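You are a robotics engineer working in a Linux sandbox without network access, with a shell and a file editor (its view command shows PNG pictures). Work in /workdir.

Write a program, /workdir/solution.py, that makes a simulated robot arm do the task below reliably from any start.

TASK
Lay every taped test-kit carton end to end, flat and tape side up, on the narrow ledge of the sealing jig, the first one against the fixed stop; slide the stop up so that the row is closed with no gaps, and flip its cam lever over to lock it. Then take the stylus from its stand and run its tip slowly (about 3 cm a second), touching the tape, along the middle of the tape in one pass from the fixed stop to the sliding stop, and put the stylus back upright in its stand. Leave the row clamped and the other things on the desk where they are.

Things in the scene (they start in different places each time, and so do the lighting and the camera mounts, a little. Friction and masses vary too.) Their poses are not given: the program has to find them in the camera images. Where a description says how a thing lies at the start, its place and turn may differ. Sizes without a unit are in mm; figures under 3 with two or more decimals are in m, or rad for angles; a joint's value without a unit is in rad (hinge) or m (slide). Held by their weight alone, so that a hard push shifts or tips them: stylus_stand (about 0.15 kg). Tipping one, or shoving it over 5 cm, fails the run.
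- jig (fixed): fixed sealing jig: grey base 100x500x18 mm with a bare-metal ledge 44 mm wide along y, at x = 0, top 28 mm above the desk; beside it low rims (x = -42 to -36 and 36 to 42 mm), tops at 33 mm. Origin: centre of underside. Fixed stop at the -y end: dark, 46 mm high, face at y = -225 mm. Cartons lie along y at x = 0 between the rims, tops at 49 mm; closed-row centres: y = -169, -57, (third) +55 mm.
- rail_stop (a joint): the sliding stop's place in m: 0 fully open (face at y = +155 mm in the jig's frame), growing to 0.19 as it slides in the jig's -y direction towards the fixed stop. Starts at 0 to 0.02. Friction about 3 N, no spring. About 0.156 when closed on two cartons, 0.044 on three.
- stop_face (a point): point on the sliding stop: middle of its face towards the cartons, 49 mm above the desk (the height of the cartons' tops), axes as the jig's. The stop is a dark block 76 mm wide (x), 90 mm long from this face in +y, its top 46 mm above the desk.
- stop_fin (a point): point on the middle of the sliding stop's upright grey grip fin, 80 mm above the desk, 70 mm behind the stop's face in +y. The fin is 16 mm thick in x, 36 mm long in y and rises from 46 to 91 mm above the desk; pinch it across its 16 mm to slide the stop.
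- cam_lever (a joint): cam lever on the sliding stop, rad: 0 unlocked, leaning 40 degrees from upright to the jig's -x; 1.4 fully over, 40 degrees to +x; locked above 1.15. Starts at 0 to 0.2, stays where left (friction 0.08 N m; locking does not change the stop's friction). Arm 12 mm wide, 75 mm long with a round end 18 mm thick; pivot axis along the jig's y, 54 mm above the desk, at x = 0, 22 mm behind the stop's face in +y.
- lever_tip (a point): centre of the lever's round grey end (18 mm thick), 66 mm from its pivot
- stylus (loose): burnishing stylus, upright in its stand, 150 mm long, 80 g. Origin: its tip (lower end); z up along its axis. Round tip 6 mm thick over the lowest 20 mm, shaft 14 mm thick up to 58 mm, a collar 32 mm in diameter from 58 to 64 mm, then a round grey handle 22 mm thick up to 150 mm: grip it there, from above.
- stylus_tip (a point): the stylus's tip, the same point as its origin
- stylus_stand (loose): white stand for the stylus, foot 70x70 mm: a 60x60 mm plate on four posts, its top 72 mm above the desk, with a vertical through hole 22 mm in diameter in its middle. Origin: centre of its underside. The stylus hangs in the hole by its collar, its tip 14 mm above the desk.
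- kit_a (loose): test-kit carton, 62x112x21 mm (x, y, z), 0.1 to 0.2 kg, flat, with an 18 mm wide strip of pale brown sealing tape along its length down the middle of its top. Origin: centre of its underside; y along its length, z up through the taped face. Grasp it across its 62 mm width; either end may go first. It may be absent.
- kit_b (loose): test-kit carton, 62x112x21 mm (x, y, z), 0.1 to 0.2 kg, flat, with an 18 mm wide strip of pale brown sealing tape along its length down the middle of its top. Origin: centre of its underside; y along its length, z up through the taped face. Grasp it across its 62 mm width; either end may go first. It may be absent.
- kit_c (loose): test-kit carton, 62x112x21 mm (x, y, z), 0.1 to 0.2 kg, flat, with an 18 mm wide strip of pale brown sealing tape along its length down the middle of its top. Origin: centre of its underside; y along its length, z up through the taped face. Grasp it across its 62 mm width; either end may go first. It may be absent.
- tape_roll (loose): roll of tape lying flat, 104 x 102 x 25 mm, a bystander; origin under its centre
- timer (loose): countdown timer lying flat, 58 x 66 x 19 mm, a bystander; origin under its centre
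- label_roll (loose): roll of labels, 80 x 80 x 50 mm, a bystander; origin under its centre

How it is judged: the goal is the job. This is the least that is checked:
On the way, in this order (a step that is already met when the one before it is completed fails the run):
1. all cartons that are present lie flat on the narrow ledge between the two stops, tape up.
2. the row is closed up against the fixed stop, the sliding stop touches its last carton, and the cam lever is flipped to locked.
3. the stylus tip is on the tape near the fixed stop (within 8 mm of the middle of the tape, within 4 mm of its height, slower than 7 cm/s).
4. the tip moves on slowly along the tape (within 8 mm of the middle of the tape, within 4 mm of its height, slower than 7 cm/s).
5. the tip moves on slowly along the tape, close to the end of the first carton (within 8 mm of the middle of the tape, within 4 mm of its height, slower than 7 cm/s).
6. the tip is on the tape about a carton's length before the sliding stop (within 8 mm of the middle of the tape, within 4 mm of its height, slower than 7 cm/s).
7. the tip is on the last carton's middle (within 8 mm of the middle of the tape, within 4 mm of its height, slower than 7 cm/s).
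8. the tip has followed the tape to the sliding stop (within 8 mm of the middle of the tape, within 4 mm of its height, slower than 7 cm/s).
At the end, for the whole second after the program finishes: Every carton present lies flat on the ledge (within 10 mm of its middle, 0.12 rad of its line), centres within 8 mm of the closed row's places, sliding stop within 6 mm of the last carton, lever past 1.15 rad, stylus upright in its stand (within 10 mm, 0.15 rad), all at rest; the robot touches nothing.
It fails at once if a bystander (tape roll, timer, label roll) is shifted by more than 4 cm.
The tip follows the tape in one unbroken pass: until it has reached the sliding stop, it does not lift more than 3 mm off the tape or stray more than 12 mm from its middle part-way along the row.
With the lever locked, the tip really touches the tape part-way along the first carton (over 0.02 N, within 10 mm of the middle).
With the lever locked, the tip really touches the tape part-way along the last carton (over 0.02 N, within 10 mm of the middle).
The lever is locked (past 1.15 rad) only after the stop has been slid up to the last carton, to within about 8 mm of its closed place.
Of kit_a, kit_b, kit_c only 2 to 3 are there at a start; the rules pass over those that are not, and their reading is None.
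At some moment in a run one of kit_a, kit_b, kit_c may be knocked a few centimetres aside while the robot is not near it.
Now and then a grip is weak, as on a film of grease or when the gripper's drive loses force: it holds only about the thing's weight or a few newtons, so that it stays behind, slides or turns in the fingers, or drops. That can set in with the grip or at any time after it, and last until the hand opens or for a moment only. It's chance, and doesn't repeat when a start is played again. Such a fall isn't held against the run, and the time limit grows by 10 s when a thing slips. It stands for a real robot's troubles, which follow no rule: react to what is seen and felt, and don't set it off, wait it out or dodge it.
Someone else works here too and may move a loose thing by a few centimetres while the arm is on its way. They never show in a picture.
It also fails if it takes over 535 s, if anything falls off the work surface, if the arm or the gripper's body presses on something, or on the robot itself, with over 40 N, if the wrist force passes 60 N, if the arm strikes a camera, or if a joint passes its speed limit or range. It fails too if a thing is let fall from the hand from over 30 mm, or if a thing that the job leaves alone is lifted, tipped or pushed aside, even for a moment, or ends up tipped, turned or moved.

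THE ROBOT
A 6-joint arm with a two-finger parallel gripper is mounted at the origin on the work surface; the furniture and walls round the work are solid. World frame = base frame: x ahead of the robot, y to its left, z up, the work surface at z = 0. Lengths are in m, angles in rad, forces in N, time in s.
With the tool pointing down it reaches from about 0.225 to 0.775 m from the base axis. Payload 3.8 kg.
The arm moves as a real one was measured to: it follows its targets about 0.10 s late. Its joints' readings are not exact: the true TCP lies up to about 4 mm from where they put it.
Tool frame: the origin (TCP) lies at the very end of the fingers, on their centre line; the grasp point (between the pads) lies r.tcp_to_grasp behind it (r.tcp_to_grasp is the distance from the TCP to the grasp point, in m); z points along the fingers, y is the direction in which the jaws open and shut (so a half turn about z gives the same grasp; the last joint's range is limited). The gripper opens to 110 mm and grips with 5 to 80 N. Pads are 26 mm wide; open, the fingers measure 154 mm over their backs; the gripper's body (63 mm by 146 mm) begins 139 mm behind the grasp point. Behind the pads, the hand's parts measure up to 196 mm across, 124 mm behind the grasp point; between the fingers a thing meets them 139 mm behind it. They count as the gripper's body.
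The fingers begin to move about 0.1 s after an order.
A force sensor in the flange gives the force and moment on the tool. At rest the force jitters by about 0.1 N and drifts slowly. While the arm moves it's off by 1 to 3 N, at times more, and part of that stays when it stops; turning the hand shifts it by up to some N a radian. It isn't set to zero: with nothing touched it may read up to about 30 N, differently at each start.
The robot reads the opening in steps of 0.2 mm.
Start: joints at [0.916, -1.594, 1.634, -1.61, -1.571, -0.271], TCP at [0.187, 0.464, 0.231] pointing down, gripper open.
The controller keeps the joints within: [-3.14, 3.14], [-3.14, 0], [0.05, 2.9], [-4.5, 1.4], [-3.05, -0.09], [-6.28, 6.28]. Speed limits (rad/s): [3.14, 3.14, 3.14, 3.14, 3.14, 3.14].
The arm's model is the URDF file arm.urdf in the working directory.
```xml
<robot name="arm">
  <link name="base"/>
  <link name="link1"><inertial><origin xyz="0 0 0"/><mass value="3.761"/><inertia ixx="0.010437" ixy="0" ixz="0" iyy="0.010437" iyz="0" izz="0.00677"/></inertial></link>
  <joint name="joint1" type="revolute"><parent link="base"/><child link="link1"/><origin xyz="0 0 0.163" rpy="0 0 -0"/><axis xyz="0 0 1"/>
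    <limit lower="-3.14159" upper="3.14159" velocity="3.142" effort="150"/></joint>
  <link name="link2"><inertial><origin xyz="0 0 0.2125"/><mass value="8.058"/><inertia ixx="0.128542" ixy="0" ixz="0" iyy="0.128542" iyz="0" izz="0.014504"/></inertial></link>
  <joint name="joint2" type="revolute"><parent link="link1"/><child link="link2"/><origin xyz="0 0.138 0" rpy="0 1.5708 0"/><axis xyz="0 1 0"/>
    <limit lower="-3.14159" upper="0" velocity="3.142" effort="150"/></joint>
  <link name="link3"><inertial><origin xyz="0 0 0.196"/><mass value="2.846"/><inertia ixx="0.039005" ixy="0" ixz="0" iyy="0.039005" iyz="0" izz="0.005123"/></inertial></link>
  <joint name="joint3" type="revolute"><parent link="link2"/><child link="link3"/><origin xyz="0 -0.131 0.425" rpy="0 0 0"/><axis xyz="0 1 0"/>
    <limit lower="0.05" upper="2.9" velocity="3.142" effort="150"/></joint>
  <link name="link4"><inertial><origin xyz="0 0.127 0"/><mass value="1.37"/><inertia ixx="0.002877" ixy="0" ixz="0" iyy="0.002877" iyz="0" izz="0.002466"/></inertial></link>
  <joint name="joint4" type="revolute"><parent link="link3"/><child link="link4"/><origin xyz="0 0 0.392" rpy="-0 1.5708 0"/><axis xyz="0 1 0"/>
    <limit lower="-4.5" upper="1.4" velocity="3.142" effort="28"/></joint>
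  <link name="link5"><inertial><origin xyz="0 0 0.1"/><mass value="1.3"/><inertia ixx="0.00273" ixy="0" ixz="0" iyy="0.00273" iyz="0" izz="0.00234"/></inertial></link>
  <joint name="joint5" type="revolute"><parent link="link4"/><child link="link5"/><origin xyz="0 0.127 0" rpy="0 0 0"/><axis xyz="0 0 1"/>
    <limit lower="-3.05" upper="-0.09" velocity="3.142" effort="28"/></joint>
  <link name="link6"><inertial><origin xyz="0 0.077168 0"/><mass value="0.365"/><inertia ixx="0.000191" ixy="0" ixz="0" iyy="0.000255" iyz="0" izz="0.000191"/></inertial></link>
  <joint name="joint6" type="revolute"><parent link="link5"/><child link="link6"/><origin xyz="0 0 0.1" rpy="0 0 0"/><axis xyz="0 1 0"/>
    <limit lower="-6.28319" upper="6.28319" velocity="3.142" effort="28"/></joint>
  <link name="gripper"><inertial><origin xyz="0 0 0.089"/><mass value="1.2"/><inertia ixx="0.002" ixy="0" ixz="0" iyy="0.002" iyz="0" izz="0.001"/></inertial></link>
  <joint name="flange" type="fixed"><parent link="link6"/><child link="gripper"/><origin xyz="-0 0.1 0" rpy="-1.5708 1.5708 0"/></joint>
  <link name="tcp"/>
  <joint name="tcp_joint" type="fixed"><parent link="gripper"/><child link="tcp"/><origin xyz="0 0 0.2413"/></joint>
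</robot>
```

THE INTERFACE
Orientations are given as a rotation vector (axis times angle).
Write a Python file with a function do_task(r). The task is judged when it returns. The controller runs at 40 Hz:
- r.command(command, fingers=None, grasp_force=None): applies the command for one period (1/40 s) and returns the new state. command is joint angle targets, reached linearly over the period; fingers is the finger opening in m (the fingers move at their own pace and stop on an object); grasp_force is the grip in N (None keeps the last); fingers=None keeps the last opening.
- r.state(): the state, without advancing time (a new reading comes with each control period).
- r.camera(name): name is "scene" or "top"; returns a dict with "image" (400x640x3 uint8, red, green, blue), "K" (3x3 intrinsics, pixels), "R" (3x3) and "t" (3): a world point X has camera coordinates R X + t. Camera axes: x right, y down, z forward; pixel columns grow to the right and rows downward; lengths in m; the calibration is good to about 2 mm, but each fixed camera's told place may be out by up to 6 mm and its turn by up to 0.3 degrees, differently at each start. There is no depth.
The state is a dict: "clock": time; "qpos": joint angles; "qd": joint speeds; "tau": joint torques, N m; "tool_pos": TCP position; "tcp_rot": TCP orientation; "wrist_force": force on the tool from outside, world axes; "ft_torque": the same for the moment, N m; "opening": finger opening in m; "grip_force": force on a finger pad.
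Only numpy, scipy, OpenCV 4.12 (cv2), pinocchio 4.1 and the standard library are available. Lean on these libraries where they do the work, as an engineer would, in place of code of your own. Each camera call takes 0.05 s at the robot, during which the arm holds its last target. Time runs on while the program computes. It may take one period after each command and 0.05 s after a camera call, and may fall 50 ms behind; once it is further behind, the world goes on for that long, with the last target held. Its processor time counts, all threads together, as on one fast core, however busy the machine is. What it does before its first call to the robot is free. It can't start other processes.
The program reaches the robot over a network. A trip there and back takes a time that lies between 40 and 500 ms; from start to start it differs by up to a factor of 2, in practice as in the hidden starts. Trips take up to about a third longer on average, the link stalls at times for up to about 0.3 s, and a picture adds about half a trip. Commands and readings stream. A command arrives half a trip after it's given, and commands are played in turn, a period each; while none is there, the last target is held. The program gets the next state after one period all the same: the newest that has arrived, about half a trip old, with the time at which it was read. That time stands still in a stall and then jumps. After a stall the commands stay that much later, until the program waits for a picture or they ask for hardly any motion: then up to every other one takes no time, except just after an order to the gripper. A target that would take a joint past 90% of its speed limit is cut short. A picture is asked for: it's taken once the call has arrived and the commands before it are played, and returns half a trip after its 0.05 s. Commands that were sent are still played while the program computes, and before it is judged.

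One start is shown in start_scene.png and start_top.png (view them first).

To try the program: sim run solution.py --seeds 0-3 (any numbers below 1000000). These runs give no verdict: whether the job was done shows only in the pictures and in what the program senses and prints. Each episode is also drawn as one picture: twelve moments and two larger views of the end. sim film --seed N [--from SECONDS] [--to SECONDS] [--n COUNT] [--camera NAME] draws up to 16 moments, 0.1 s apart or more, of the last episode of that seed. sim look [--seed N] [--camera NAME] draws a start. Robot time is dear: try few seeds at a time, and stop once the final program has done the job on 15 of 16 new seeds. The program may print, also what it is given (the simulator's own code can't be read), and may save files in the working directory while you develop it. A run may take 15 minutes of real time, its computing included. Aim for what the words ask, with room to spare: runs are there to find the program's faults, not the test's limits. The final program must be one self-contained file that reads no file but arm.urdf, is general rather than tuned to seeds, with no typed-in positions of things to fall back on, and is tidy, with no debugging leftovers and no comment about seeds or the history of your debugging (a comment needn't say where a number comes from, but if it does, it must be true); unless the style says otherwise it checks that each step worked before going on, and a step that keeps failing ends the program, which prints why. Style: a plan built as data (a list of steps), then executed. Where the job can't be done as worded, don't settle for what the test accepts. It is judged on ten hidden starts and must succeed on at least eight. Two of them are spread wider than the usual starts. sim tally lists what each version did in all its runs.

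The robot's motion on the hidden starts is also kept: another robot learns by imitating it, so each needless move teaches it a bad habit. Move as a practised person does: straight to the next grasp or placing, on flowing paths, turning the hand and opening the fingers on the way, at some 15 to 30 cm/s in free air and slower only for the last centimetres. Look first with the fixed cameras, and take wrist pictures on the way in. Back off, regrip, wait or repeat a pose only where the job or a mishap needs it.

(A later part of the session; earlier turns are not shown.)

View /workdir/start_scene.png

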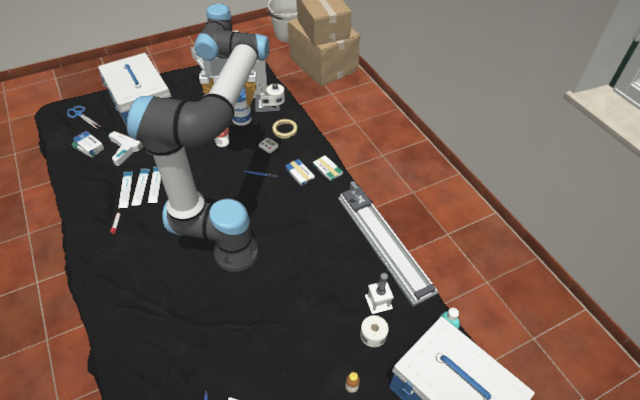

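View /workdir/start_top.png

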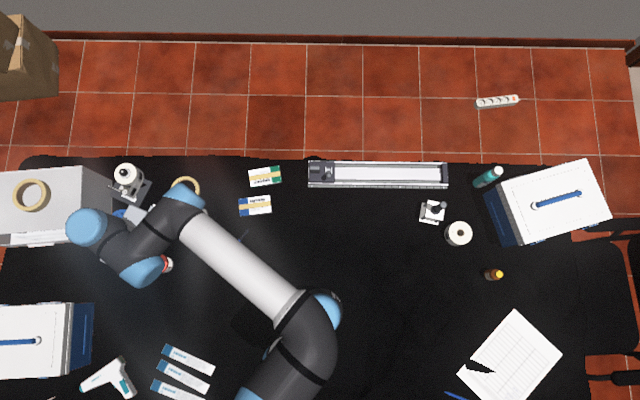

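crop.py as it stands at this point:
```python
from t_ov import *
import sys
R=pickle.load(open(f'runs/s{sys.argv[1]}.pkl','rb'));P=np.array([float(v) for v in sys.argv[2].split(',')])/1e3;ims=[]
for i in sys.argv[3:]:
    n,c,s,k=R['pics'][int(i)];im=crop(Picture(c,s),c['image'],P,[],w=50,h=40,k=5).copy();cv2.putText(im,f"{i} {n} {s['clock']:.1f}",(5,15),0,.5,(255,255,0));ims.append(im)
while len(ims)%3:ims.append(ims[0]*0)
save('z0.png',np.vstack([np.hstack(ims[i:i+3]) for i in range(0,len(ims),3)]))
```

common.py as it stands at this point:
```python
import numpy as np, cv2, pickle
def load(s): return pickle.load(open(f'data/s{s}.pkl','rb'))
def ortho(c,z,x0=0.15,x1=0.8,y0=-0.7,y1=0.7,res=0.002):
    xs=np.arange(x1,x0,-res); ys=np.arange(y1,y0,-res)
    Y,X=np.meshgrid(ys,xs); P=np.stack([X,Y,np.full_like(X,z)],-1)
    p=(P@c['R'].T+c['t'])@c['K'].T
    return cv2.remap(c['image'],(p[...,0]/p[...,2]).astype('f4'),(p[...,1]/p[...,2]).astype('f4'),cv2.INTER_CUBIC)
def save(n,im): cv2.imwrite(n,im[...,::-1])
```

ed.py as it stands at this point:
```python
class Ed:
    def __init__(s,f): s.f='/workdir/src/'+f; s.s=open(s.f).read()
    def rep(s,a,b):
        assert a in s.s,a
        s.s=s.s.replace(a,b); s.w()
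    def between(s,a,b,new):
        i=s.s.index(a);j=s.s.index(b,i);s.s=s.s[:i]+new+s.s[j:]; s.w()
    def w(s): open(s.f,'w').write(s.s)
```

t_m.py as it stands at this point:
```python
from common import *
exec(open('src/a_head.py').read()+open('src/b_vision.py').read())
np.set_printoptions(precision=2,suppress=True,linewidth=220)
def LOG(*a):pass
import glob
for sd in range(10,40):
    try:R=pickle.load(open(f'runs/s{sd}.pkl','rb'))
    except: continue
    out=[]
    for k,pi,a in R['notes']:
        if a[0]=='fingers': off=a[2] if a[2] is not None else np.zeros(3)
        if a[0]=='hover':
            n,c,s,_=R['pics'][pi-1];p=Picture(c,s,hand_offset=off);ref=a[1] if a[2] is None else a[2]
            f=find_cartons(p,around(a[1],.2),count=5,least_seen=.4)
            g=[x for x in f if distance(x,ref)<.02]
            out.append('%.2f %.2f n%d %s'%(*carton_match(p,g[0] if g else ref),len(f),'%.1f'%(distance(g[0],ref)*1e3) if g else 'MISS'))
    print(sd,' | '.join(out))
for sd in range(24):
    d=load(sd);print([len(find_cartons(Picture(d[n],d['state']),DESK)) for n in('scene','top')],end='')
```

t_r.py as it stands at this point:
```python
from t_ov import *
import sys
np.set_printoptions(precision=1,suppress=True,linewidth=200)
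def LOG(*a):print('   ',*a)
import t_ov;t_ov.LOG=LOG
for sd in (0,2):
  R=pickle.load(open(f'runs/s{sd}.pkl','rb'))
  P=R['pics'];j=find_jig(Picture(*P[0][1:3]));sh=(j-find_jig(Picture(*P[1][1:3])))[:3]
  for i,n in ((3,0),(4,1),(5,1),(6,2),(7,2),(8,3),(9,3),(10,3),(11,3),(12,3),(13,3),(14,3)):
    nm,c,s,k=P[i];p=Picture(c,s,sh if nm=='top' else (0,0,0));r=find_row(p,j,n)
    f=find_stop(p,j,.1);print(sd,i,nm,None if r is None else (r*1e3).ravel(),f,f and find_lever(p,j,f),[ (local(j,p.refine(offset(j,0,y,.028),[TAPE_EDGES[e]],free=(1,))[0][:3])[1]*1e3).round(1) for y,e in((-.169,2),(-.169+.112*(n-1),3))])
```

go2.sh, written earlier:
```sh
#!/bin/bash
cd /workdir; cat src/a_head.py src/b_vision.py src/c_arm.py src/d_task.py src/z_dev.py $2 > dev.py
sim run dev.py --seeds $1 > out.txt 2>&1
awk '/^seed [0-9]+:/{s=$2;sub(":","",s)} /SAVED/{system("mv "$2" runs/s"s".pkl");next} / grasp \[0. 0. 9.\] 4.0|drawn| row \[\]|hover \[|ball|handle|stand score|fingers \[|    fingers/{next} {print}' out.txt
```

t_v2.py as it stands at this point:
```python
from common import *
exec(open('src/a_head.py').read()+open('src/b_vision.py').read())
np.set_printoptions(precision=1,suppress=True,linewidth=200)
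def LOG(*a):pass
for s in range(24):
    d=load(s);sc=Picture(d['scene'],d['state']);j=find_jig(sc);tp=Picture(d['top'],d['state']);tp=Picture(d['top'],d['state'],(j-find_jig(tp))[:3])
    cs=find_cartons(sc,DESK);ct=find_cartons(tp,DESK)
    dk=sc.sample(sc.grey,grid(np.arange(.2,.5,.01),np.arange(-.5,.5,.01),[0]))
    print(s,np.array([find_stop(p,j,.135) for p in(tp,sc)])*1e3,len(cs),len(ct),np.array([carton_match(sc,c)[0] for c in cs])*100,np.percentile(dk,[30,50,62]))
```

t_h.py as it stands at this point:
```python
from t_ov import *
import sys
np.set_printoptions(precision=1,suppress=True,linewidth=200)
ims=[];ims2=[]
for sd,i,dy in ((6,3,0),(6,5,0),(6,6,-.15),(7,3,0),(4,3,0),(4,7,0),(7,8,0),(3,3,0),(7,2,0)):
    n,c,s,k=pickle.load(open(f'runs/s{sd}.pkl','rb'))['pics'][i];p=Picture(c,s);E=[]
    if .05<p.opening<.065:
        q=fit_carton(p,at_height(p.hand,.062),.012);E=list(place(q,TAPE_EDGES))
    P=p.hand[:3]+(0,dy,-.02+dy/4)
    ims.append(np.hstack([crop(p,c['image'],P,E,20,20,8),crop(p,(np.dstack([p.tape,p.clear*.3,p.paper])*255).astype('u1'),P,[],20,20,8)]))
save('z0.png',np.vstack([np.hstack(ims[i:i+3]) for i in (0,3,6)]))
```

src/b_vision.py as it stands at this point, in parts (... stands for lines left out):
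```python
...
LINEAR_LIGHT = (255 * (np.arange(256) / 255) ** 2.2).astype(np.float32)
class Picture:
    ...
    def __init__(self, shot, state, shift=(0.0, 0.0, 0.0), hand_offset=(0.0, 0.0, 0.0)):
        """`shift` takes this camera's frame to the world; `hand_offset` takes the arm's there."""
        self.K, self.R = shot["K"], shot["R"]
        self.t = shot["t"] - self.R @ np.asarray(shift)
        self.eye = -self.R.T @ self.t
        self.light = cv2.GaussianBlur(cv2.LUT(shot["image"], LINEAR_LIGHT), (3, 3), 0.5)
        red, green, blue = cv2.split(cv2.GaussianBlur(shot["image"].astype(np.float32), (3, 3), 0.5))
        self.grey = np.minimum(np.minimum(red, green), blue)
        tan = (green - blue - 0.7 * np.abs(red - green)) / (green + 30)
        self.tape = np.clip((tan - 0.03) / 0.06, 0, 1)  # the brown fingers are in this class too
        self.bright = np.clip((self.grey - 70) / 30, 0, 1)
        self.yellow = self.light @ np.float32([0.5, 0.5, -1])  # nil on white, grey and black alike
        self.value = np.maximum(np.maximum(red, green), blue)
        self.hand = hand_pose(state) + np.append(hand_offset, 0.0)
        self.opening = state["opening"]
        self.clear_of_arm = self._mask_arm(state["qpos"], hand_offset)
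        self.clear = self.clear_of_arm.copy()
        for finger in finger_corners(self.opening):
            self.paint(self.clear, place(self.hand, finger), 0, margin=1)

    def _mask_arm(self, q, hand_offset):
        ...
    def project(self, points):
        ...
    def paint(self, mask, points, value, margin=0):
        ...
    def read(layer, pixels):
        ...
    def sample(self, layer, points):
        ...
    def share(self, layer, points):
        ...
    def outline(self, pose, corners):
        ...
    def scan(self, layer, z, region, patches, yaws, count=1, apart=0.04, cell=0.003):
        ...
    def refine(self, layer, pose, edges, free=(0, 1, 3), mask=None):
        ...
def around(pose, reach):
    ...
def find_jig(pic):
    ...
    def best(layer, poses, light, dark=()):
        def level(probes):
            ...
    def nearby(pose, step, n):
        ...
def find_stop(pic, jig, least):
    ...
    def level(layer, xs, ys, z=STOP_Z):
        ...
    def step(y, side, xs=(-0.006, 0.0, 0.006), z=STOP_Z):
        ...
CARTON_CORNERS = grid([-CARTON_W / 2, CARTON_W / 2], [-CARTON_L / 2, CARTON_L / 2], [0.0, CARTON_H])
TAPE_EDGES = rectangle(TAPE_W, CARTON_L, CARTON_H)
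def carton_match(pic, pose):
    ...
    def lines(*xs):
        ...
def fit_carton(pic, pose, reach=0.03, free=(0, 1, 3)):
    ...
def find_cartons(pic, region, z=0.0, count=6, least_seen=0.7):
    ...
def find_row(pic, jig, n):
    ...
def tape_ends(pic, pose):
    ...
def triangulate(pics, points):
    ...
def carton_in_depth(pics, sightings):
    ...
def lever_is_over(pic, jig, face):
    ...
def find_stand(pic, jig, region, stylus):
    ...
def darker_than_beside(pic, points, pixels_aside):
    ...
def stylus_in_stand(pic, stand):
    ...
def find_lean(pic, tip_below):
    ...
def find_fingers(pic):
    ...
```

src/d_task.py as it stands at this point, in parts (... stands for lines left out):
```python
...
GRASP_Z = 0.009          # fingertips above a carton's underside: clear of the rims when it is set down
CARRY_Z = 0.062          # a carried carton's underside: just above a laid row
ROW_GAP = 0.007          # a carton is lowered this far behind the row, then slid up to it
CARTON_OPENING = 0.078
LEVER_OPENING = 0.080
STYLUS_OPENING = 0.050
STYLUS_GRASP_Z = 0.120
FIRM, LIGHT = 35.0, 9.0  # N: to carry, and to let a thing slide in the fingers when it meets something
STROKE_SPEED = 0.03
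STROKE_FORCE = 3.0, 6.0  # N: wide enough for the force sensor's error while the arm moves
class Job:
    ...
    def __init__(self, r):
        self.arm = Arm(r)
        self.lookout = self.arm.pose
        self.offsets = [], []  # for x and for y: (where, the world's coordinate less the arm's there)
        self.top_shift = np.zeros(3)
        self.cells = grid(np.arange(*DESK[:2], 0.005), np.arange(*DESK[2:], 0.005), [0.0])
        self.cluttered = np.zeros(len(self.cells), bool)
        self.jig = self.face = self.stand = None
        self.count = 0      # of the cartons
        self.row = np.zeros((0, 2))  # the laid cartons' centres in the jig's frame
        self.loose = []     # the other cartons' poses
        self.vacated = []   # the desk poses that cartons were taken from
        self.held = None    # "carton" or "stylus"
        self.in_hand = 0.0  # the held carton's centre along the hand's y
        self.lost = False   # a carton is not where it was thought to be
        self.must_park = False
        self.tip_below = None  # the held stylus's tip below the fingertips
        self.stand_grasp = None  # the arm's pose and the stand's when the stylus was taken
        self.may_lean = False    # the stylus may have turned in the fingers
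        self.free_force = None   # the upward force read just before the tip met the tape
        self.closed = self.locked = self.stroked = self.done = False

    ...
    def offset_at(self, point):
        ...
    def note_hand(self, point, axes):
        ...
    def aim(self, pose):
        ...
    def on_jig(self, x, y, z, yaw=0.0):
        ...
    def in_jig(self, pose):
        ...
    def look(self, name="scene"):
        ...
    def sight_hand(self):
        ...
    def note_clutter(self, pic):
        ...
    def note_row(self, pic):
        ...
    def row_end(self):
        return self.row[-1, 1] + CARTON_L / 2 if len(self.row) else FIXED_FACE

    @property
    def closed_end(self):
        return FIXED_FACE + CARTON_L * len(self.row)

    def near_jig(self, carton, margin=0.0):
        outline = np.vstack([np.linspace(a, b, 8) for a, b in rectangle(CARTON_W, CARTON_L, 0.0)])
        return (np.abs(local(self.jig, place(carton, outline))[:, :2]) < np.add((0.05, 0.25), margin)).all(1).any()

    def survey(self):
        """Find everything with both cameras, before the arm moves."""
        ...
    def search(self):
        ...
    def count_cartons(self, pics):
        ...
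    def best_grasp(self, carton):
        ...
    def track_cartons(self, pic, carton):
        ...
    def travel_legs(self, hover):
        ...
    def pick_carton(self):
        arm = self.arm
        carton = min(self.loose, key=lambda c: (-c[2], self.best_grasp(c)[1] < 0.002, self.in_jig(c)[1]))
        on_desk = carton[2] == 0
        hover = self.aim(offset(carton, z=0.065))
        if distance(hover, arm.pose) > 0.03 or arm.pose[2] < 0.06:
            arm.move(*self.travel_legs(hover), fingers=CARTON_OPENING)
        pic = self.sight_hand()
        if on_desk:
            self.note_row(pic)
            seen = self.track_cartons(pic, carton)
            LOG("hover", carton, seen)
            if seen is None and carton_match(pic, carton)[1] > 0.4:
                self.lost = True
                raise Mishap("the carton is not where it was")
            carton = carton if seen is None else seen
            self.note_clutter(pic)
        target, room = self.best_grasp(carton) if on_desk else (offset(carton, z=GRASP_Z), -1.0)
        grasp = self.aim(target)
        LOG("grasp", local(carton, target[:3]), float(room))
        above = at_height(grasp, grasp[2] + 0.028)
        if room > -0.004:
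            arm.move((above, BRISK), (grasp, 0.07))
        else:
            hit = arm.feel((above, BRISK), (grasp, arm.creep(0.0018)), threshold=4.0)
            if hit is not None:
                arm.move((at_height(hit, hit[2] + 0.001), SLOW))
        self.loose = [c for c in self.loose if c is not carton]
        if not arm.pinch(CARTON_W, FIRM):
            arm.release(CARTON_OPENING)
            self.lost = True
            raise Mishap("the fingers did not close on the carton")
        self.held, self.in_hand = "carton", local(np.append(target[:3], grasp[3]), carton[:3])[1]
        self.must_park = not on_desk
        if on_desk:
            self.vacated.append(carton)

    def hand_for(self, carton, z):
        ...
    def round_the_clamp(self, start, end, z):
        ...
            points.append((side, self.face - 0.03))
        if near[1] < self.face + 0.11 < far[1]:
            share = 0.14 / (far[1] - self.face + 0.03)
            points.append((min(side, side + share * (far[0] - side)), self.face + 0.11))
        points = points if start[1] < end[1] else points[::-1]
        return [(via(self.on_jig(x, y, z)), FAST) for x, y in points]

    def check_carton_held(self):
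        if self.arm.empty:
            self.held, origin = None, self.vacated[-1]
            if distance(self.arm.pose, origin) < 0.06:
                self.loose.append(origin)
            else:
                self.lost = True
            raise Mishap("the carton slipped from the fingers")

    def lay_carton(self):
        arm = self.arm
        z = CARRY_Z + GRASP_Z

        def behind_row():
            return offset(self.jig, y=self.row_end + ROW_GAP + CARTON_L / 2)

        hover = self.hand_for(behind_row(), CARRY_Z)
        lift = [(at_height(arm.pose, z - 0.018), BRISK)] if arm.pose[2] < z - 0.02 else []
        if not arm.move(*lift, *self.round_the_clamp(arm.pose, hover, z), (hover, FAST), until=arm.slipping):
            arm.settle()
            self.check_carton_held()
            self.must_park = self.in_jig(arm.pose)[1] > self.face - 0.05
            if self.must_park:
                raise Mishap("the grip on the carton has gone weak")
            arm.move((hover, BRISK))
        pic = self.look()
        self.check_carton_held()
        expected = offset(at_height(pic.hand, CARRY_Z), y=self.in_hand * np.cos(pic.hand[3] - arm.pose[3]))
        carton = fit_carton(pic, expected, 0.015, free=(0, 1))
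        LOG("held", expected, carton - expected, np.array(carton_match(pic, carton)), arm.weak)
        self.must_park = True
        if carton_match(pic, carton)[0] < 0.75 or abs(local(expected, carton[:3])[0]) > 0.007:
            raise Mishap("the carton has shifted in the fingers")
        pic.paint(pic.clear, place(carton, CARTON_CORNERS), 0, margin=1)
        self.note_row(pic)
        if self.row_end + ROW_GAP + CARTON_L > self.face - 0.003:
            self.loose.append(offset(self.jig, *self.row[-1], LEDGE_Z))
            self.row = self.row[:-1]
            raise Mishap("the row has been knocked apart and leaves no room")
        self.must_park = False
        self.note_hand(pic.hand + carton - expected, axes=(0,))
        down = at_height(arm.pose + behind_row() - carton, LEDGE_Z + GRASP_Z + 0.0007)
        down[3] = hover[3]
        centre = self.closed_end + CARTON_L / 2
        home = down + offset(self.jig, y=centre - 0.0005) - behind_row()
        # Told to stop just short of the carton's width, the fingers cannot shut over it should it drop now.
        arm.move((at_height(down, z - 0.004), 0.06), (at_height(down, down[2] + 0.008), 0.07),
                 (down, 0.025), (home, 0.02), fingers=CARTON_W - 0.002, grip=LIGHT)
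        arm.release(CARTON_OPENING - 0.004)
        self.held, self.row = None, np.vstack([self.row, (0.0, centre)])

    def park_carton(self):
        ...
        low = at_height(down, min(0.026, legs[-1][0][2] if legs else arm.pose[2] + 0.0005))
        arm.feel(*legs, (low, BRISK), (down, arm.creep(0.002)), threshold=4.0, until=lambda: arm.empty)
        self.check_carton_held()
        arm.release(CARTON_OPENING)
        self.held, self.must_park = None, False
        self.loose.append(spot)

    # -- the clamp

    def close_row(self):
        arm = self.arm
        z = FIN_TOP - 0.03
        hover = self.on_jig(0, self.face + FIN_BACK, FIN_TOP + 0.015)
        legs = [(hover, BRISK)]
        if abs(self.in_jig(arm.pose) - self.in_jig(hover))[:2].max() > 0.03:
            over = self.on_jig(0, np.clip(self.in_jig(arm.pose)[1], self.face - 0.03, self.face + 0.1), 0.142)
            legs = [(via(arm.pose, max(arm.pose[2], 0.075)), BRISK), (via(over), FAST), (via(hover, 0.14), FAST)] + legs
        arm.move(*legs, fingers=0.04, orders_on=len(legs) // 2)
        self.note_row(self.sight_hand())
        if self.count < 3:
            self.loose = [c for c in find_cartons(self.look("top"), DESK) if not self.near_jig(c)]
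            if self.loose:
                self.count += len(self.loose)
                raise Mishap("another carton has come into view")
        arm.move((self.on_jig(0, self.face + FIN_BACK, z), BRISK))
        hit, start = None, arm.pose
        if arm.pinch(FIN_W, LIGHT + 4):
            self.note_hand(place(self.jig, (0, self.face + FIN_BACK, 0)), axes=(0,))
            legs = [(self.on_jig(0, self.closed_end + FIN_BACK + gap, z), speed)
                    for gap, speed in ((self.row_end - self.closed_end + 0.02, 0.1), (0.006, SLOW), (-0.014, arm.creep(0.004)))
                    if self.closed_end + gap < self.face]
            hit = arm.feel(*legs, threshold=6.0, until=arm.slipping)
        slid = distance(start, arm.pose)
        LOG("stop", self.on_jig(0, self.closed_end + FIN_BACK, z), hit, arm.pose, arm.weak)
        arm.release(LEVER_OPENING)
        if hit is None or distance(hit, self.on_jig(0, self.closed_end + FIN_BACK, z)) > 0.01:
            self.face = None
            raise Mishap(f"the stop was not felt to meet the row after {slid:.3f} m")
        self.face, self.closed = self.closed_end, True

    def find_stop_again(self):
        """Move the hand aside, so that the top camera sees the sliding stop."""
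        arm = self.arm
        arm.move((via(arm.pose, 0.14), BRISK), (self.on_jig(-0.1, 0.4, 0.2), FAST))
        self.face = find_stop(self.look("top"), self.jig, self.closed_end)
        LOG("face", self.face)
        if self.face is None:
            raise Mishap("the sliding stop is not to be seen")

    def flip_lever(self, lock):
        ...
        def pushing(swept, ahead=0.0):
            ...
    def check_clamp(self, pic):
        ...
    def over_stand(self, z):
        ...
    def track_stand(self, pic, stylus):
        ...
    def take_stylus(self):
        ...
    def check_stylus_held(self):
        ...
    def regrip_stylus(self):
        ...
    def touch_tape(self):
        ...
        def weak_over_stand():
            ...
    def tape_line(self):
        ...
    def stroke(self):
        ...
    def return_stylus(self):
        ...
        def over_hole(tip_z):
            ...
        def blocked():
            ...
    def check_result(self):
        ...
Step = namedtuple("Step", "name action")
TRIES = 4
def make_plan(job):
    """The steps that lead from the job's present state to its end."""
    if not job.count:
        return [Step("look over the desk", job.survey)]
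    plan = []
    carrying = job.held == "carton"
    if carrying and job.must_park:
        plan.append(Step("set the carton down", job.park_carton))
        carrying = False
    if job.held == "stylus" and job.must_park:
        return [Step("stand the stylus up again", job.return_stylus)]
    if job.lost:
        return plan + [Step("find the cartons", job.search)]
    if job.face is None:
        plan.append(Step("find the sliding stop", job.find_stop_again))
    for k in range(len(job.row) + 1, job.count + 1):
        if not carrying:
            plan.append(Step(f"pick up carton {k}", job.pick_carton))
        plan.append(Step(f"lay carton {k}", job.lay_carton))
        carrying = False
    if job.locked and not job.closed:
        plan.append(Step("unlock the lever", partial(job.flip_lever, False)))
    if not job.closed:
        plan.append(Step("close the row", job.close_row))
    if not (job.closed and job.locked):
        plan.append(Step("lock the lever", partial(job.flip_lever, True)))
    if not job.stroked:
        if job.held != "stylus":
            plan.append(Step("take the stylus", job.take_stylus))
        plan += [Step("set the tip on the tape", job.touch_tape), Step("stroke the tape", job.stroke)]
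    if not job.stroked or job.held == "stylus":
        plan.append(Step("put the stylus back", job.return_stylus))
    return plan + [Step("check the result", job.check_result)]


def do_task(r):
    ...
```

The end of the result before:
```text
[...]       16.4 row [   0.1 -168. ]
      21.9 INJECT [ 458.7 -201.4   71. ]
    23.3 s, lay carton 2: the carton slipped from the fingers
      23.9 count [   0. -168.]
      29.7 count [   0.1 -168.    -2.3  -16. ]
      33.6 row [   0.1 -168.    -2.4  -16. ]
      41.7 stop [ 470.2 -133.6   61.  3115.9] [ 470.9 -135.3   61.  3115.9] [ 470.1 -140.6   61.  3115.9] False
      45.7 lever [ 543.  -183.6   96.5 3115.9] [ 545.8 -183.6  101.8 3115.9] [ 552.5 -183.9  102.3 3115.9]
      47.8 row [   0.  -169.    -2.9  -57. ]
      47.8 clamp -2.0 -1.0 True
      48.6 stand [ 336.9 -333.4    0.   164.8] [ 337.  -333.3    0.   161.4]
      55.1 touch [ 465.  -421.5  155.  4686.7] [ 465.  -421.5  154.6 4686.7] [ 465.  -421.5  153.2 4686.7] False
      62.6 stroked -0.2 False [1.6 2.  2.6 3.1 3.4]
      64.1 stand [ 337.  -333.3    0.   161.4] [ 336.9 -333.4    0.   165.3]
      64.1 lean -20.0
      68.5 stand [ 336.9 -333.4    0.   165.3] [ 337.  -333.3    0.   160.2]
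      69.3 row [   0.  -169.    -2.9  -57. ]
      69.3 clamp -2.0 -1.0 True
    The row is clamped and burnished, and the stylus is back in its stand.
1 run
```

```bash
cd /workdir; python3 - <<'E'
import pickle
R=pickle.load(open('runs/s24.pkl','rb'))
print([(i,p[0],round(p[2]['clock'],1)) for i,p in enumerate(R['pics'])][:18])
E
python3 crop.py 24 467,-270,49 10 11 12 13 14 1
```

View /workdir/z0.png

```text
[(0, 'scene', 0.5), (1, 'top', 1.2), (2, 'scene', 4.2), (3, 'scene', 10.2), (4, 'scene', 14.3), (5, 'top', 15.0), (6, 'scene', 18.4), (7, 'scene', 23.4), (8, 'scene', 29.4), (9, 'scene', 35.2), (10, 'scene', 39.9), (11, 'top', 40.5), (12, 'top', 52.3), (13, 'scene', 53.6), (14, 'scene', 58.1), (15, 'top', 58.8), (16, 'scene', 60.1), (17, 'top', 65.0)]
```

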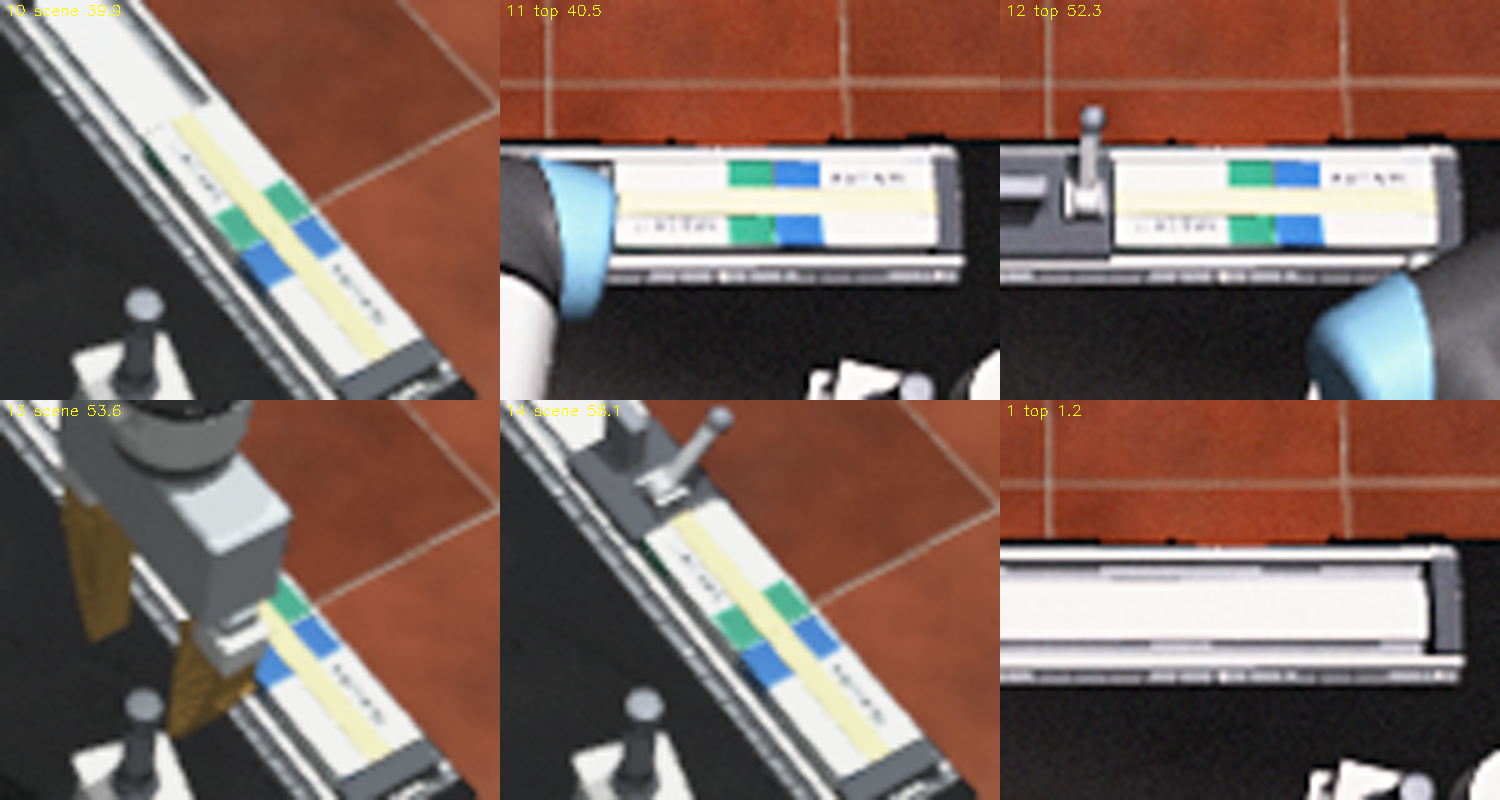

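```bash
cd /workdir; cat > t_c.py <<'E'
from common import *
exec(open('src/a_head.py').read()+open('src/b_vision.py').read())
np.set_printoptions(precision=3,suppress=True,linewidth=220)
def LOG(*a):pass
for sd in range(4,40):
    try:R=pickle.load(open(f'runs/s{sd}.pkl','rb'))
    except: continue
    jig=[a for k,pi,a in R['notes'] if a[0]=='survey'][0][1]
    sh=(jig-find_jig(Picture(*R['pics'][1][1:3])))[:3]
    out=''
    for nm in('top','scene'):
        n,c,s,_=[p for p in R['pics'] if p[0]==nm][-1];p=Picture(c,s,sh if nm=='top' else np.zeros(3))
        im=cv2.GaussianBlur(c['image'].astype(np.float32),(3,3),.5);r,g,b=cv2.split(im);tan=(g-b-.7*abs(r-g))/(g+30)
        P=place(jig,grid([-.002,.002],np.arange(-.2,-.01,.004),[ROW_Z]));Q=place(jig,grid([-.022,.022],np.arange(-.2,-.01,.004),[ROW_Z]))
        P=P[p.sample(p.clear,P)>.9];Q=Q[p.sample(p.clear,Q)>.9]
        if len(P)<5 or len(Q)<5: continue
        t=p.sample(tan,P);i=np.argsort(t)[len(t)//10]
        out+=' %s tape %s %s paper %s |'%(nm,np.percentile(t,[10,50]),p.sample(im,P)[i].round(),np.percentile(p.sample(tan,Q),[50,90]))
    print(sd,out)
E
python3 t_c.py
```

```text
4  top tape [0.154 0.161] [250. 246. 202.] paper [-0.007 -0.003] | scene tape [0.175 0.181] [240. 230. 178.] paper [0.006 0.008] |
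5  top tape [0.15  0.156] [248. 245. 202.] paper [-0.009 -0.006] | scene tape [0.174 0.176] [241. 233. 182.] paper [-0.001  0.002] |
6  top tape [0.095 0.101] [249. 245. 216.] paper [-0.01  -0.008] | scene tape [0.109 0.135] [237. 228. 193.] paper [0.004 0.005] |
7  top tape [0.153 0.157] [252. 241. 192.] paper [-0.009 -0.003] | scene tape [0.174 0.177] [235. 221. 168.] paper [-0.059  0.008] |
8  top tape [0.166 0.179] [247. 243. 195.] paper [-0.01  -0.007] | scene tape [0.181 0.184] [237. 223. 168.] paper [-0.004  0.011] |
9  top tape [0.12  0.136] [249. 246. 211.] paper [-0.003 -0.002] | scene tape [0.149 0.157] [239. 229. 184.] paper [0.001 0.004] |
10  top tape [0.124 0.168] [245. 231. 192.] paper [-0.005 -0.001] | scene tape [0.173 0.179] [226. 209. 155.] paper [0.009 0.014] |
11  top tape [0.151 0.179] [242. 226. 176.] paper [-0.021 -0.003] | scene tape [0.111 0.136] [240. 231. 196.] paper [-0.006  0.002] |
12  top tape [0.12  0.126] [252. 246. 209.] paper [-0.004 -0.001] | scene tape [0.126 0.174] [232. 224. 186.] paper [0.002 0.007] |
13  top tape [0.155 0.161] [244. 232. 183.] paper [-0.004 -0.001] | scene tape [0.173 0.176] [232. 218. 165.] paper [-0.006 -0.   ] |
14  top tape [0.179 0.183] [241. 221. 161.] paper [-0.008 -0.002] | scene tape [0.179 0.182] [225. 211. 159.] paper [0.003 0.004] |
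15  top tape [0.11  0.114] [248. 244. 211.] paper [-0.006 -0.003] | scene tape [0.163 0.166] [241. 233. 184.] paper [-0.001  0.001] |
16  top tape [0.148 0.153] [250. 245. 201.] paper [-0.006 -0.001] | scene tape [0.169 0.171] [241. 228. 176.] paper [0.002 0.004] |
17  top tape [0.078 0.175] [244. 233. 205.] paper [-0.007 -0.   ] | scene tape [0.146 0.18 ] [237. 221. 174.] paper [0.008 0.013] |
18  top tape [0.181 0.186] [245. 229. 171.] paper [-0.006  0.001] | scene tape [0.175 0.178] [233. 217. 163.] paper [-0.025  0.009] |
19  top tape [0.165 0.169] [245. 230. 177.] paper [-0.008 -0.004] | scene tape [0.185 0.188] [232. 218. 162.] paper [0.003 0.004] |
20  top tape [0.159 0.177] [233. 211. 157.] paper [-0.01  -0.001] | scene tape [0.178 0.183] [220. 205. 153.] paper [-0.006  0.003] |
21  top tape [0.143 0.15 ] [250. 237. 190.] paper [-0.015 -0.005] | scene tape [0.171 0.173] [236. 224. 172.] paper [-0.009  0.003] |
22  top tape [0.154 0.159] [249. 244. 198.] paper [-0.016 -0.007] | scene tape [0.172 0.175] [237. 225. 172.] paper [0.003 0.005] |
23  top tape [0.124 0.157] [222. 195. 149.] paper [-0.027 -0.003] | scene tape [0.148 0.155] [211. 188. 140.] paper [-0.028  0.018] |
24  top tape [0.058 0.069] [249. 246. 228.] paper [-0.015 -0.006] | scene tape [0.155 0.158] [241. 240. 197.] paper [-0.002  0.004] |
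25  top tape [0.154 0.177] [241. 224. 173.] paper [-0.005 -0.002] | scene tape [0.15  0.168] [240. 229. 182.] paper [0.002 0.007] |
```

```bash
cd /workdir; python3 - <<'E'
from ed import Ed
e=Ed('b_vision.py')
e.rep('''        self.tape = np.clip((tan - 0.03) / 0.06, 0, 1)  # the brown fingers are in this class too
''','''        least_tan = np.clip(0.06 - 0.0012 * (self.grey - 195), 0.03, 0.06)  # glare washes the colour out
        self.tape = np.clip(tan / least_tan - 0.5, 0, 1)  # the brown fingers are in this class too
''')
e=Ed('d_task.py')
e.rep('''    def near_jig(self''','''    @property
    def crowded(self):
        """The laid cartons leave no room for the next."""
        return len(self.row) < self.count and self.row_end + ROW_GAP + CARTON_L > self.face - 0.003

    def near_jig(self''')
e.rep('''            carton = carton if seen is None else seen
            self.note_clutter(pic)
''','''            carton = carton if seen is None else seen
            self.note_clutter(pic)
            self.check_room()
''')
e.between("        if self.row_end + ROW_GAP + CARTON_L > self.face - 0.003:\n            self.loose","        self.must_park = False\n        self.note_hand","        self.check_room()\n")
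e.rep('''    def check_carton_held(self):''','''    def check_room(self):
        if self.crowded:
            raise Mishap("the row has been knocked apart and leaves no room")

    def check_carton_held(self):''')
e.rep('''    # -- the clamp
''','''    def push_row_together(self):
        """Slide the last laid carton home by its sides, to make room for the next."""
        arm, z = self.arm, CARRY_Z + GRASP_Z
        hover = self.on_jig(0, self.row[-1, 1], z)
        arm.move((via(arm.pose, z), BRISK), *self.round_the_clamp(arm.pose, hover, z), (hover, FAST),
                 fingers=CARTON_OPENING)
        self.note_row(self.sight_hand())
        centre = self.closed_end - CARTON_L / 2
        arm.move((self.on_jig(*self.row[-1], LEDGE_Z + GRASP_Z), 0.07))
        if arm.pinch(CARTON_W, LIGHT):
            arm.move((self.on_jig(0, centre - 0.0005, LEDGE_Z + GRASP_Z), SLOW))
            self.row[-1] = 0.0, centre
        arm.release(CARTON_OPENING)
        self.check_room()

    # -- the clamp
''')
e.between("    def close_row(self):","    def find_stop_again",'''    def on_fin(self, face, z=FIN_TOP - 0.03):
        """The arm's pose that grips the sliding stop's fin when its face is at a given place."""
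        return self.on_jig(0, face + FIN_BACK, z)

    def hover_over_fin(self):
        arm, hover = self.arm, self.on_fin(self.face, FIN_TOP + 0.015)
        start, legs = self.in_jig(arm.pose), [(hover, BRISK)]
        if np.abs(start - self.in_jig(hover))[:2].max() > 0.03:
            over = self.on_jig(0, np.clip(start[1], self.face - 0.03, self.face + 0.1), 0.142)
            legs[:0] = [(via(arm.pose, max(arm.pose[2], 0.075)), BRISK), (via(over), FAST), (via(hover, 0.14), FAST)]
        arm.move(*legs, fingers=0.04, orders_on=len(legs) // 2)
        return self.sight_hand()

    def grip_fin(self):
        arm = self.arm
        arm.move((self.on_fin(self.face), BRISK))
        if not arm.pinch(FIN_W, LIGHT + 4):
            arm.release(0.04)
            self.face = None
            raise Mishap("the fingers did not close on the stop's fin")
        self.note_hand(place(self.jig, (0, self.face + FIN_BACK, 0)), axes=(0,))

    def close_row(self):
        arm = self.arm
        self.note_row(self.hover_over_fin())
        if self.count < 3:
            self.loose = [c for c in find_cartons(self.look("top"), DESK) if not self.near_jig(c)]
            if self.loose:
                self.count += len(self.loose)
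                raise Mishap("another carton has come into view")
        self.grip_fin()
        closed = self.closed_end
        stages = (self.row_end + 0.02, 0.1), (closed + 0.006, SLOW), (closed - 0.014, arm.creep(0.004))
        hit = arm.feel(*[(self.on_fin(face), speed) for face, speed in stages if face < self.face],
                       threshold=6.0, until=arm.slipping)
        LOG("stop", self.on_fin(closed), hit, arm.pose, arm.weak)
        arm.release(LEVER_OPENING)
        if hit is None or distance(hit, self.on_fin(closed)) > 0.01:
            self.face = None
            raise Mishap("the stop was not felt to meet the row")
        self.face, self.closed = closed, True

    def open_row(self):
        """Draw the sliding stop back, so that a carton can be laid again."""
        arm = self.arm
        self.hover_over_fin()
        self.grip_fin()
        arm.move((self.on_fin(min(self.face + 0.04, OPEN_FACE - 0.012)), 0.08), until=arm.slipping)
        arm.release(0.04)
        self.face, self.closed = None, False

''')
e.rep('''    if job.face is None:
        plan.append(Step("find the sliding stop", job.find_stop_again))
''','''    if job.face is None:
        return plan + [Step("find the sliding stop", job.find_stop_again)]
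    if job.locked and (not job.closed or len(job.row) < job.count):
        return plan + [Step("unlock the lever", partial(job.flip_lever, False))]
    if job.closed and len(job.row) < job.count:
        return plan + [Step("open the row", job.open_row)]
    if job.crowded and not carrying and all(carton[2] == 0 for carton in job.loose):
        plan.append(Step("push the row together", job.push_row_together))
''')
e.rep('''    if job.locked and not job.closed:
        plan.append(Step("unlock the lever", partial(job.flip_lever, False)))
''','')
e.rep("    if not (job.closed and job.locked):\n","    if not job.locked:\n")
E
python3 t_m.py; python3 t_v2.py 2>&1 | tail -30
```

```text
10 0.98 1.00 n2 0.2 | 0.96 0.62 n1 0.1
11 0.99 0.62 n2 1.3 | 1.00 1.00 n1 0.4 | 1.00 0.82 n1 1.4
12 1.00 1.00 n2 0.6 | 1.00 0.77 n3 0.2 | 1.00 1.00 n1 0.2
13 0.99 0.73 n2 0.4 | 0.99 0.74 n1 0.8
14 0.99 0.89 n3 0.9 | 0.99 1.00 n2 1.7 | 1.00 0.70 n1 5.6
15 1.00 1.00 n2 0.0 | 1.00 0.75 n2 0.0 | 1.00 0.94 n1 0.0
16 1.00 1.00 n2 1.0 | 1.00 0.64 n2 0.7 | 0.98 0.88 n1 0.5
17 1.00 1.00 n2 0.6 | 1.00 0.60 n1 0.7 | 0.97 0.82 n1 1.3 | 0.97 0.84 n1 1.0
18 0.99 0.71 n3 0.5 | 0.97 0.94 n2 0.0 | 0.99 0.73 n1 1.4 | 1.00 0.68 n1 0.0
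19 1.00 0.96 n3 0.2 | 1.00 1.00 n2 0.0 | 0.99 0.79 n1 0.0
20 1.00 0.88 n2 0.0 | 1.00 0.64 n1 0.0
21 1.00 0.99 n3 0.1 | 1.00 1.00 n2 0.0 | 1.00 0.92 n2 0.1
22 0.99 1.00 n2 0.0 | 1.00 1.00 n2 0.0 | 0.98 0.70 n2 0.0 | 0.99 1.00 n1 0.0
23 1.00 1.00 n2 0.0 | 0.99 0.80 n1 0.0
24 1.00 0.64 n2 0.0 | 1.00 0.61 n1 0.0 | 1.00 0.67 n1 0.0
25 1.00 1.00 n2 0.0 | 1.00 0.69 n1 0.0
[3, 3][2, 2][3, 2][3, 3][3, 3][3, 3][2, 2][2, 1][2, 1][3, 2][2, 2][3, 3][3, 3][2, 2][3, 3][3, 3][3, 3][3, 3][2, 2][3, 2][2, 2][3, 2][3, 3][2, 1]0 [144. 135.] 3 3 [ 99.9 100.   99.7] [49.  53.  58.2]
1 [142. 139.] 2 2 [98.1 97.7] [38.7 39.4 40.1]
2 [138. 125.] 3 2 [99.8 99.9 99.7] [37.8 39.  40.1]
3 [141. 134.] 3 3 [100.  100.   99.1] [41.  42.  43.4]
4 [149. 143.] 3 3 [ 99.9 100.  100. ] [45.5 48.6 53.2]
5 [150. 144.] 3 3 [100.  100.   99.9] [38.6 39.4 40.6]
6 [139. 133.] 2 2 [99.7 99.2] [45.1 48.1 51.1]
7 [152. 141.] 2 1 [ 99.9 100. ] [41.5 43.7 47.2]
8 [138. 132.] 2 1 [99.5 99.7] [44.3 48.1 52.7]
9 [152. 149.] 3 2 [100.   99.9  99.4] [36.9 37.9 38.8]
10 [145. 140.] 2 2 [99.9 99. ] [47.3 49.5 52.3]
11 [136. 132.] 3 3 [99.8 99.4 99.8] [38.1 39.3 40.8]
12 [151. 144.] 3 3 [100. 100. 100.] [37.7 48.  56.9]
13 [152. 144.] 2 2 [99.9 99.8] [37.7 38.6 39.4]
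14 [137. 135.] 3 3 [100.   99.8  99.7] [51.3 54.5 60.7]
15 [150. 148.] 3 3 [100. 100. 100.] [38.3 39.4 40.4]
16 [136. 132.] 3 3 [100.   99.7  98.9] [37.2 38.5 39.6]
17 [141. 137.] 3 3 [ 99.9 100.   98.8] [36.8 37.5 38.3]
18 [149. 142.] 2 2 [100.   99.9] [45.1 48.5 52.3]
19 [135. 131.] 3 2 [100.  100.   98.8] [37.2 38.3 39.5]
20 [141. 125.] 2 2 [99.8 99.6] [40.7 41.6 42.9]
21 [149. 145.] 3 2 [100.   99.9  99.9] [37.5 38.2 38.9]
22 [144. 137.] 3 3 [100.   99.7  99.7] [48.8 52.8 63.5]
23 [139. 130.] 2 1 [99.3 99.9] [42.6 44.7 46.8]
```

```bash
cd /workdir; python3 - <<'E'
from ed import Ed
e=Ed('d_task.py')
e.rep('''    if job.crowded and not carrying and all(carton[2] == 0 for carton in job.loose):
''','''    if not carrying and any(carton[2] > 0 for carton in job.loose):
        return plan + [Step("lift the fallen carton", job.pick_carton), Step("set the carton down", job.park_carton)]
    if job.crowded:
''')
E
cat > injA.py <<'E'
_lay = Job.lay_carton
def _l(self):
    if len(self.row) == 1 and not hasattr(self, 'inj'):
        self.inj = 1; a, b = Job.row_end, Job.closed_end
        Job.row_end = property(lambda s: a.fget(s) + 0.04); Job.closed_end = property(lambda s: b.fget(s) + 0.04)
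        try: _lay(self)
        finally: Job.row_end, Job.closed_end = a, b
        self.row[-1, 1] -= 0.04
    else: _lay(self)
Job.lay_carton = _l
E
cat > injB.py <<'E'
_ts = Job.check_clamp
def _l(self, pic):
    if not hasattr(self, 'inj'):
        self.inj = 1; self.loose = [offset(self.jig, *self.row[-1], LEDGE_Z)]; self.row = self.row[:-1]
        raise Mishap('INJECT')
    _ts(self, pic)
Job.check_clamp = _l
E
./go2.sh 22 injA.py; ./go2.sh 24 injB.py
```

```text
seed 22: ran (84.82 s, 0.72 s of it while the program computed)
  peaks (forces smoothed over 0.04 s; joint_speed as a share of its limit): {'wrist_N': 22.85, 'joint_speed': 0.57}
  printed:
       0.5 survey [ 466.  -194.7    0.    21.9] 144.0 [ 315.4 -299.1    0.   199.7] [ 459.7  222.6    0.  2965.9] [ 465.4  385.7    0.  3029.6] [360.  326.    0.  767.6]
       9.8 held [  469.5  -356.5    62.  -3119.7] [-2.9 -0.1  0.   0. ] [999.  535.7] False
      15.8 row [  -0. -167.]
      21.4 held [  466.1  -202.6    62.  -3119.7] [ 0.6 -1.7  0.   0. ] [997.1 627.2] False
      21.4 row [  -0. -167.]
      27.1 row [  -0. -167.    0.  -17.]
    27.6 s, pick up carton 3: the row has been knocked apart and leaves no room
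      30.9 row [  -0.  -167.     0.3  -18. ]
      38.3 row [   0.1 -167.    -0.5  -55. ]
      44.1 held [  464.6  -130.6    62.  -3119.7] [ 0.4 -3.5  0.   0. ] [998.2 692.4] False
      44.1 row [   0.  -167.    -0.6  -55. ]
      48.4 row [   0.1 -167.    -0.4  -55.    -0.    57. ]
      52.5 stop [ 467.6  -11.    61.  3163.5] [ 468.2  -10.4   61.1 3163.5] [ 467.7  -15.4   61.  3163.5] False
      56.1 lever [ 542.7  -57.4   96.5 3163.5] [ 545.5  -57.3  101.7 3163.5] [ 552.3  -57.2  102.3 3163.5]
      58.3 row [  -1.6 -168.    -1.5  -56.    -0.7   56. ]
      58.3 clamp 111.0 111.0 True
      58.9 stand [ 315.4 -299.1    0.   199.7] [ 315.2 -299.     0.   198.3]
      64.9 touch [ 477.2 -409.2  155.  4734.3] [ 477.2 -409.2  154.5 4734.3] [ 477.2 -409.2  153.  4734.3] False
      76.0 stroked -0.2 False [1.8 2.2 2.9 3.6 4. ]
      77.8 stand [ 315.2 -299.     0.   198.3] [ 315.2 -299.2    0.   206.7]
      77.8 lean -20.0
      82.0 stand [ 315.2 -299.2    0.   206.7] [ 315.2 -298.9    0.   200.4]
      82.6 row [  -1.7 -168.    -1.6  -56.    -0.7   56. ]
      82.6 clamp 111.0 111.0 True
    The row is clamped and burnished, and the stylus is back in its stand.
1 run
seed 24: ran (117.12 s, 0.82 s of it while the program computed)
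  peaks (forces smoothed over 0.04 s; joint_speed as a share of its limit): {'wrist_N': 22.87, 'joint_speed': 0.58}; upsets: ['kit_b was moved 35 mm at 2.5 s', 'kit_b knocked at 38.1 s']
  printed:
       0.6 survey [ 467.1 -183.     0.     5. ] 151.0 [ 314.  -352.8    0.  1325. ] [295.5 313.2   0.  862.6] [ 414.1  212.3    0.  1090.4]
       9.5 held [  467.8  -344.9    62.  -3136.6] [0.4 3.8 0.  0. ] [999.8 552.5] False
      15.6 row [   0.1 -167. ]
      21.1 held [  467.2  -230.9    62.  -3136.6] [-0.1  2.9  0.   0. ] [999.7 580.4] False
      21.1 row [   0.2 -167. ]
      26.2 row [   0.2 -168.    -0.3  -56. ]
      32.6 stop [ 472.4 -109.5   61.  3146.6] [ 472.5 -110.1   60.9 3146.6] [ 472.5 -115.2   61.  3146.6] False
      36.2 lever [ 546.2 -157.    96.5 3146.6] [ 548.4 -156.9  101.8 3146.6] [ 555.  -157.   102.3 3146.6]
    39.0 s, take the stylus: INJECT
      43.3 lever [ 399.1 -157.7   96.5 3146.6] [ 397.3 -157.7  102.3 3146.6] [ 390.6 -157.8  102.3 3146.6]
      50.4 face 39.0
      53.7 grasp [0. 0. 9.] -1000.0
      73.6 row [  -1.6 -166. ]
      79.3 held [  467.2  -229.9    62.  -3136.5] [0.2 1.7 0.  0. ] [999.5 609.4] False
      79.3 row [  -1.6 -166. ]
      83.7 row [  -1.4 -167.     0.4  -55. ]
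      88.8 stop [ 473.  -109.    61.  3146.6] [ 472.7 -107.7   60.8 3146.6] [ 473.1 -112.8   61.  3146.6] False
      92.3 lever [ 546.8 -156.6   96.5 3146.6] [ 548.5 -156.5  101.7 3146.6] [ 555.2 -156.5  102.3 3146.6]
      94.4 row [  -4.1 -169.    -1.5  -57. ]
      94.4 clamp -1.0 -1.0 True
      95.1 stand [ 314.  -352.8    0.  1325. ] [ 314.1 -352.7    0.  1333.6]
     100.9 touch [ 469.8 -397.1  155.  4717.4] [ 469.8 -397.1  154.7 4717.4] [ 469.8 -397.1  153.3 4717.4] False
     108.4 stroked -0.2 False [1.9 2.  2.6 3.1 3.7]
     110.0 stand [ 314.1 -352.7    0.  1333.6] [ 314.3 -352.9    0.  1327.8]
     110.0 lean 0.0
     114.2 stand [ 314.3 -352.9    0.  1327.8] [ 314.1 -352.6    0.  1323.2]
     114.9 row [  -4.1 -169.    -1.5  -57. ]
     114.9 clamp -1.0 -1.0 True
    The row is clamped and burnished, and the stylus is back in its stand.
1 run
```

```bash
cd /workdir; cat > t_r.py <<'E'
from common import *
exec(open('src/a_head.py').read()+open('src/b_vision.py').read())
np.set_printoptions(precision=1,suppress=True,linewidth=220)
def LOG(*a):pass
for sd in range(4,40):
    try:R=pickle.load(open(f'runs/s{sd}.pkl','rb'))
    except: continue
    jig=find_jig(Picture(*R['pics'][0][1:3]));jt=find_jig(Picture(*R['pics'][1][1:3]))
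    n=len([a for k,pi,a in R['notes'] if a[0]=='row' and a[1] is not None][-1][1])//2
    sc=[p for p in R['pics'] if p[0]=='scene'][-1];tp=[p for p in R['pics'] if p[0]=='top'][-1]
    f=lambda r:None if r is None else r[:,0]*1e3
    rs=[a[1] for k,pi,a in R['notes'] if a[0]=='row' and a[1] is not None and R['pics'][pi-1][0]=='scene'][-1]
    print(sd,'%.1f'%((jt[3]-jig[3])*1e3),'scene',rs[::2]*1e3,f(find_row(Picture(*sc[1:3]),jig,n)),'top',f(find_row(Picture(*tp[1:3],(jig-jt)[:3]),jig,n)),'yaw',f(find_row(Picture(*tp[1:3]),jt,n)))
E
python3 t_r.py
```

```text
4 -9.3 scene [-0.6  0.4  0.5] [-0.7  0.   0. ] top [ 0.  -1.1  0.2] yaw [ 0.  -0.6 -0.4]
5 -8.3 scene [-0.7  0.   0.3] [-0.5  0.   0. ] top [-3.  -1.4 -0.2] yaw [-1.6 -0.9 -0.7]
6 1.3 scene [ 4.3 -0. ] [4.5 0. ] top [ 3.1 -1. ] yaw [ 0.  -1.1]
7 3.4 scene [-0.1 -0. ] [0.2 0. ] top [-0.2 -0.9] yaw [-0.7 -1.1]
8 0.3 scene [-0.   4.5] [0.1 0. ] top [0.  3.2] yaw [0.  3.1]
9 -1.7 scene [-0.1 -0.1  1.3] [ 0.7 -1.9  0. ] top [-0.8 -2.8  1.2] yaw [-0.2 -2.7  1.1]
10 0.8 scene [1.3 4.9] [1.2 0. ] top [0.6 3.8] yaw [0.4 3.8]
11 -2.3 scene [ 5.   0.1 -0.3] [4.1 0.  0. ] top [ 3.  -2.6 -1.9] yaw [ 3.4 -2.5 -2.1]
12 -3.9 scene [4.4 0.2 1. ] [4.6 0.4 0. ] top [ 0.  -0.3  0.5] yaw [ 0.  -0.1  0.2]
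13 -0.3 scene [-0.3 -0.3] [-0.2  0.2] top [ 0.  -0.5] yaw [ 0.  -0.5]
14 4.1 scene [ 0.3 -0.5 -0.2] [ 0.1 -0.1  0. ] top [ 0.1 -0.6 -1. ] yaw [-0.7 -0.8 -0.7]
15 6.8 scene [0.3 0.2 0.5] [0.3 0.  0. ] top [ 0.7 -0.  -0.5] yaw [-0.5 -0.4 -0.2]
16 6.2 scene [0.5 0.4 0. ] [0.7 0.5 0. ] top [ 0.7  0.2 -1.1] yaw [-0.5 -0.2 -0.8]
17 -0.9 scene [-0.2 -4.5  0.4] [ 0.1 -4.2  0. ] top [-1.4 -5.8 -0.7] yaw [-1.2 -5.8 -0.7]
18 2.4 scene [-0.4  0.4] [-0.4  0. ] top [ 0. -0.] yaw [ 0.  -0.1]
19 -0.9 scene [ 0.1 -0.1  0.4] [-0.  0.  0.] top [ 0.  -1.2 -0.2] yaw [ 0.  -1.  -0.2]
20 10.3 scene [0.3 0.1] [1.3 0.4] top [2.1 0.8] yaw [0.3 0.3]
21 -1.1 scene [0.3 0.4 0.3] [0.3 0.3 0. ] top [ 0.  -0.6 -0.4] yaw [ 0.  -0.6 -0.5]
22 -0.2 scene [ 0.1 -0.4 -0. ] [ 0.1 -0.5  0. ] top [ 0.  -1.5 -0.7] yaw [-1.6 -1.5 -0.7]
23 -2.1 scene [ 0.1 -3.6] [-0.1  0. ] top [ 0.  -4.2] yaw [ 0.  -4.1]
24 -4.3 scene [-1.4  0.4] [-1.3  0. ] top [-4.1 -1.5] yaw [-3.4 -1.2]
25 8.3 scene [ 0.1 -2.4] [0.1 0. ] top [ 0. -3.] yaw [ 0.  -3.4]
```

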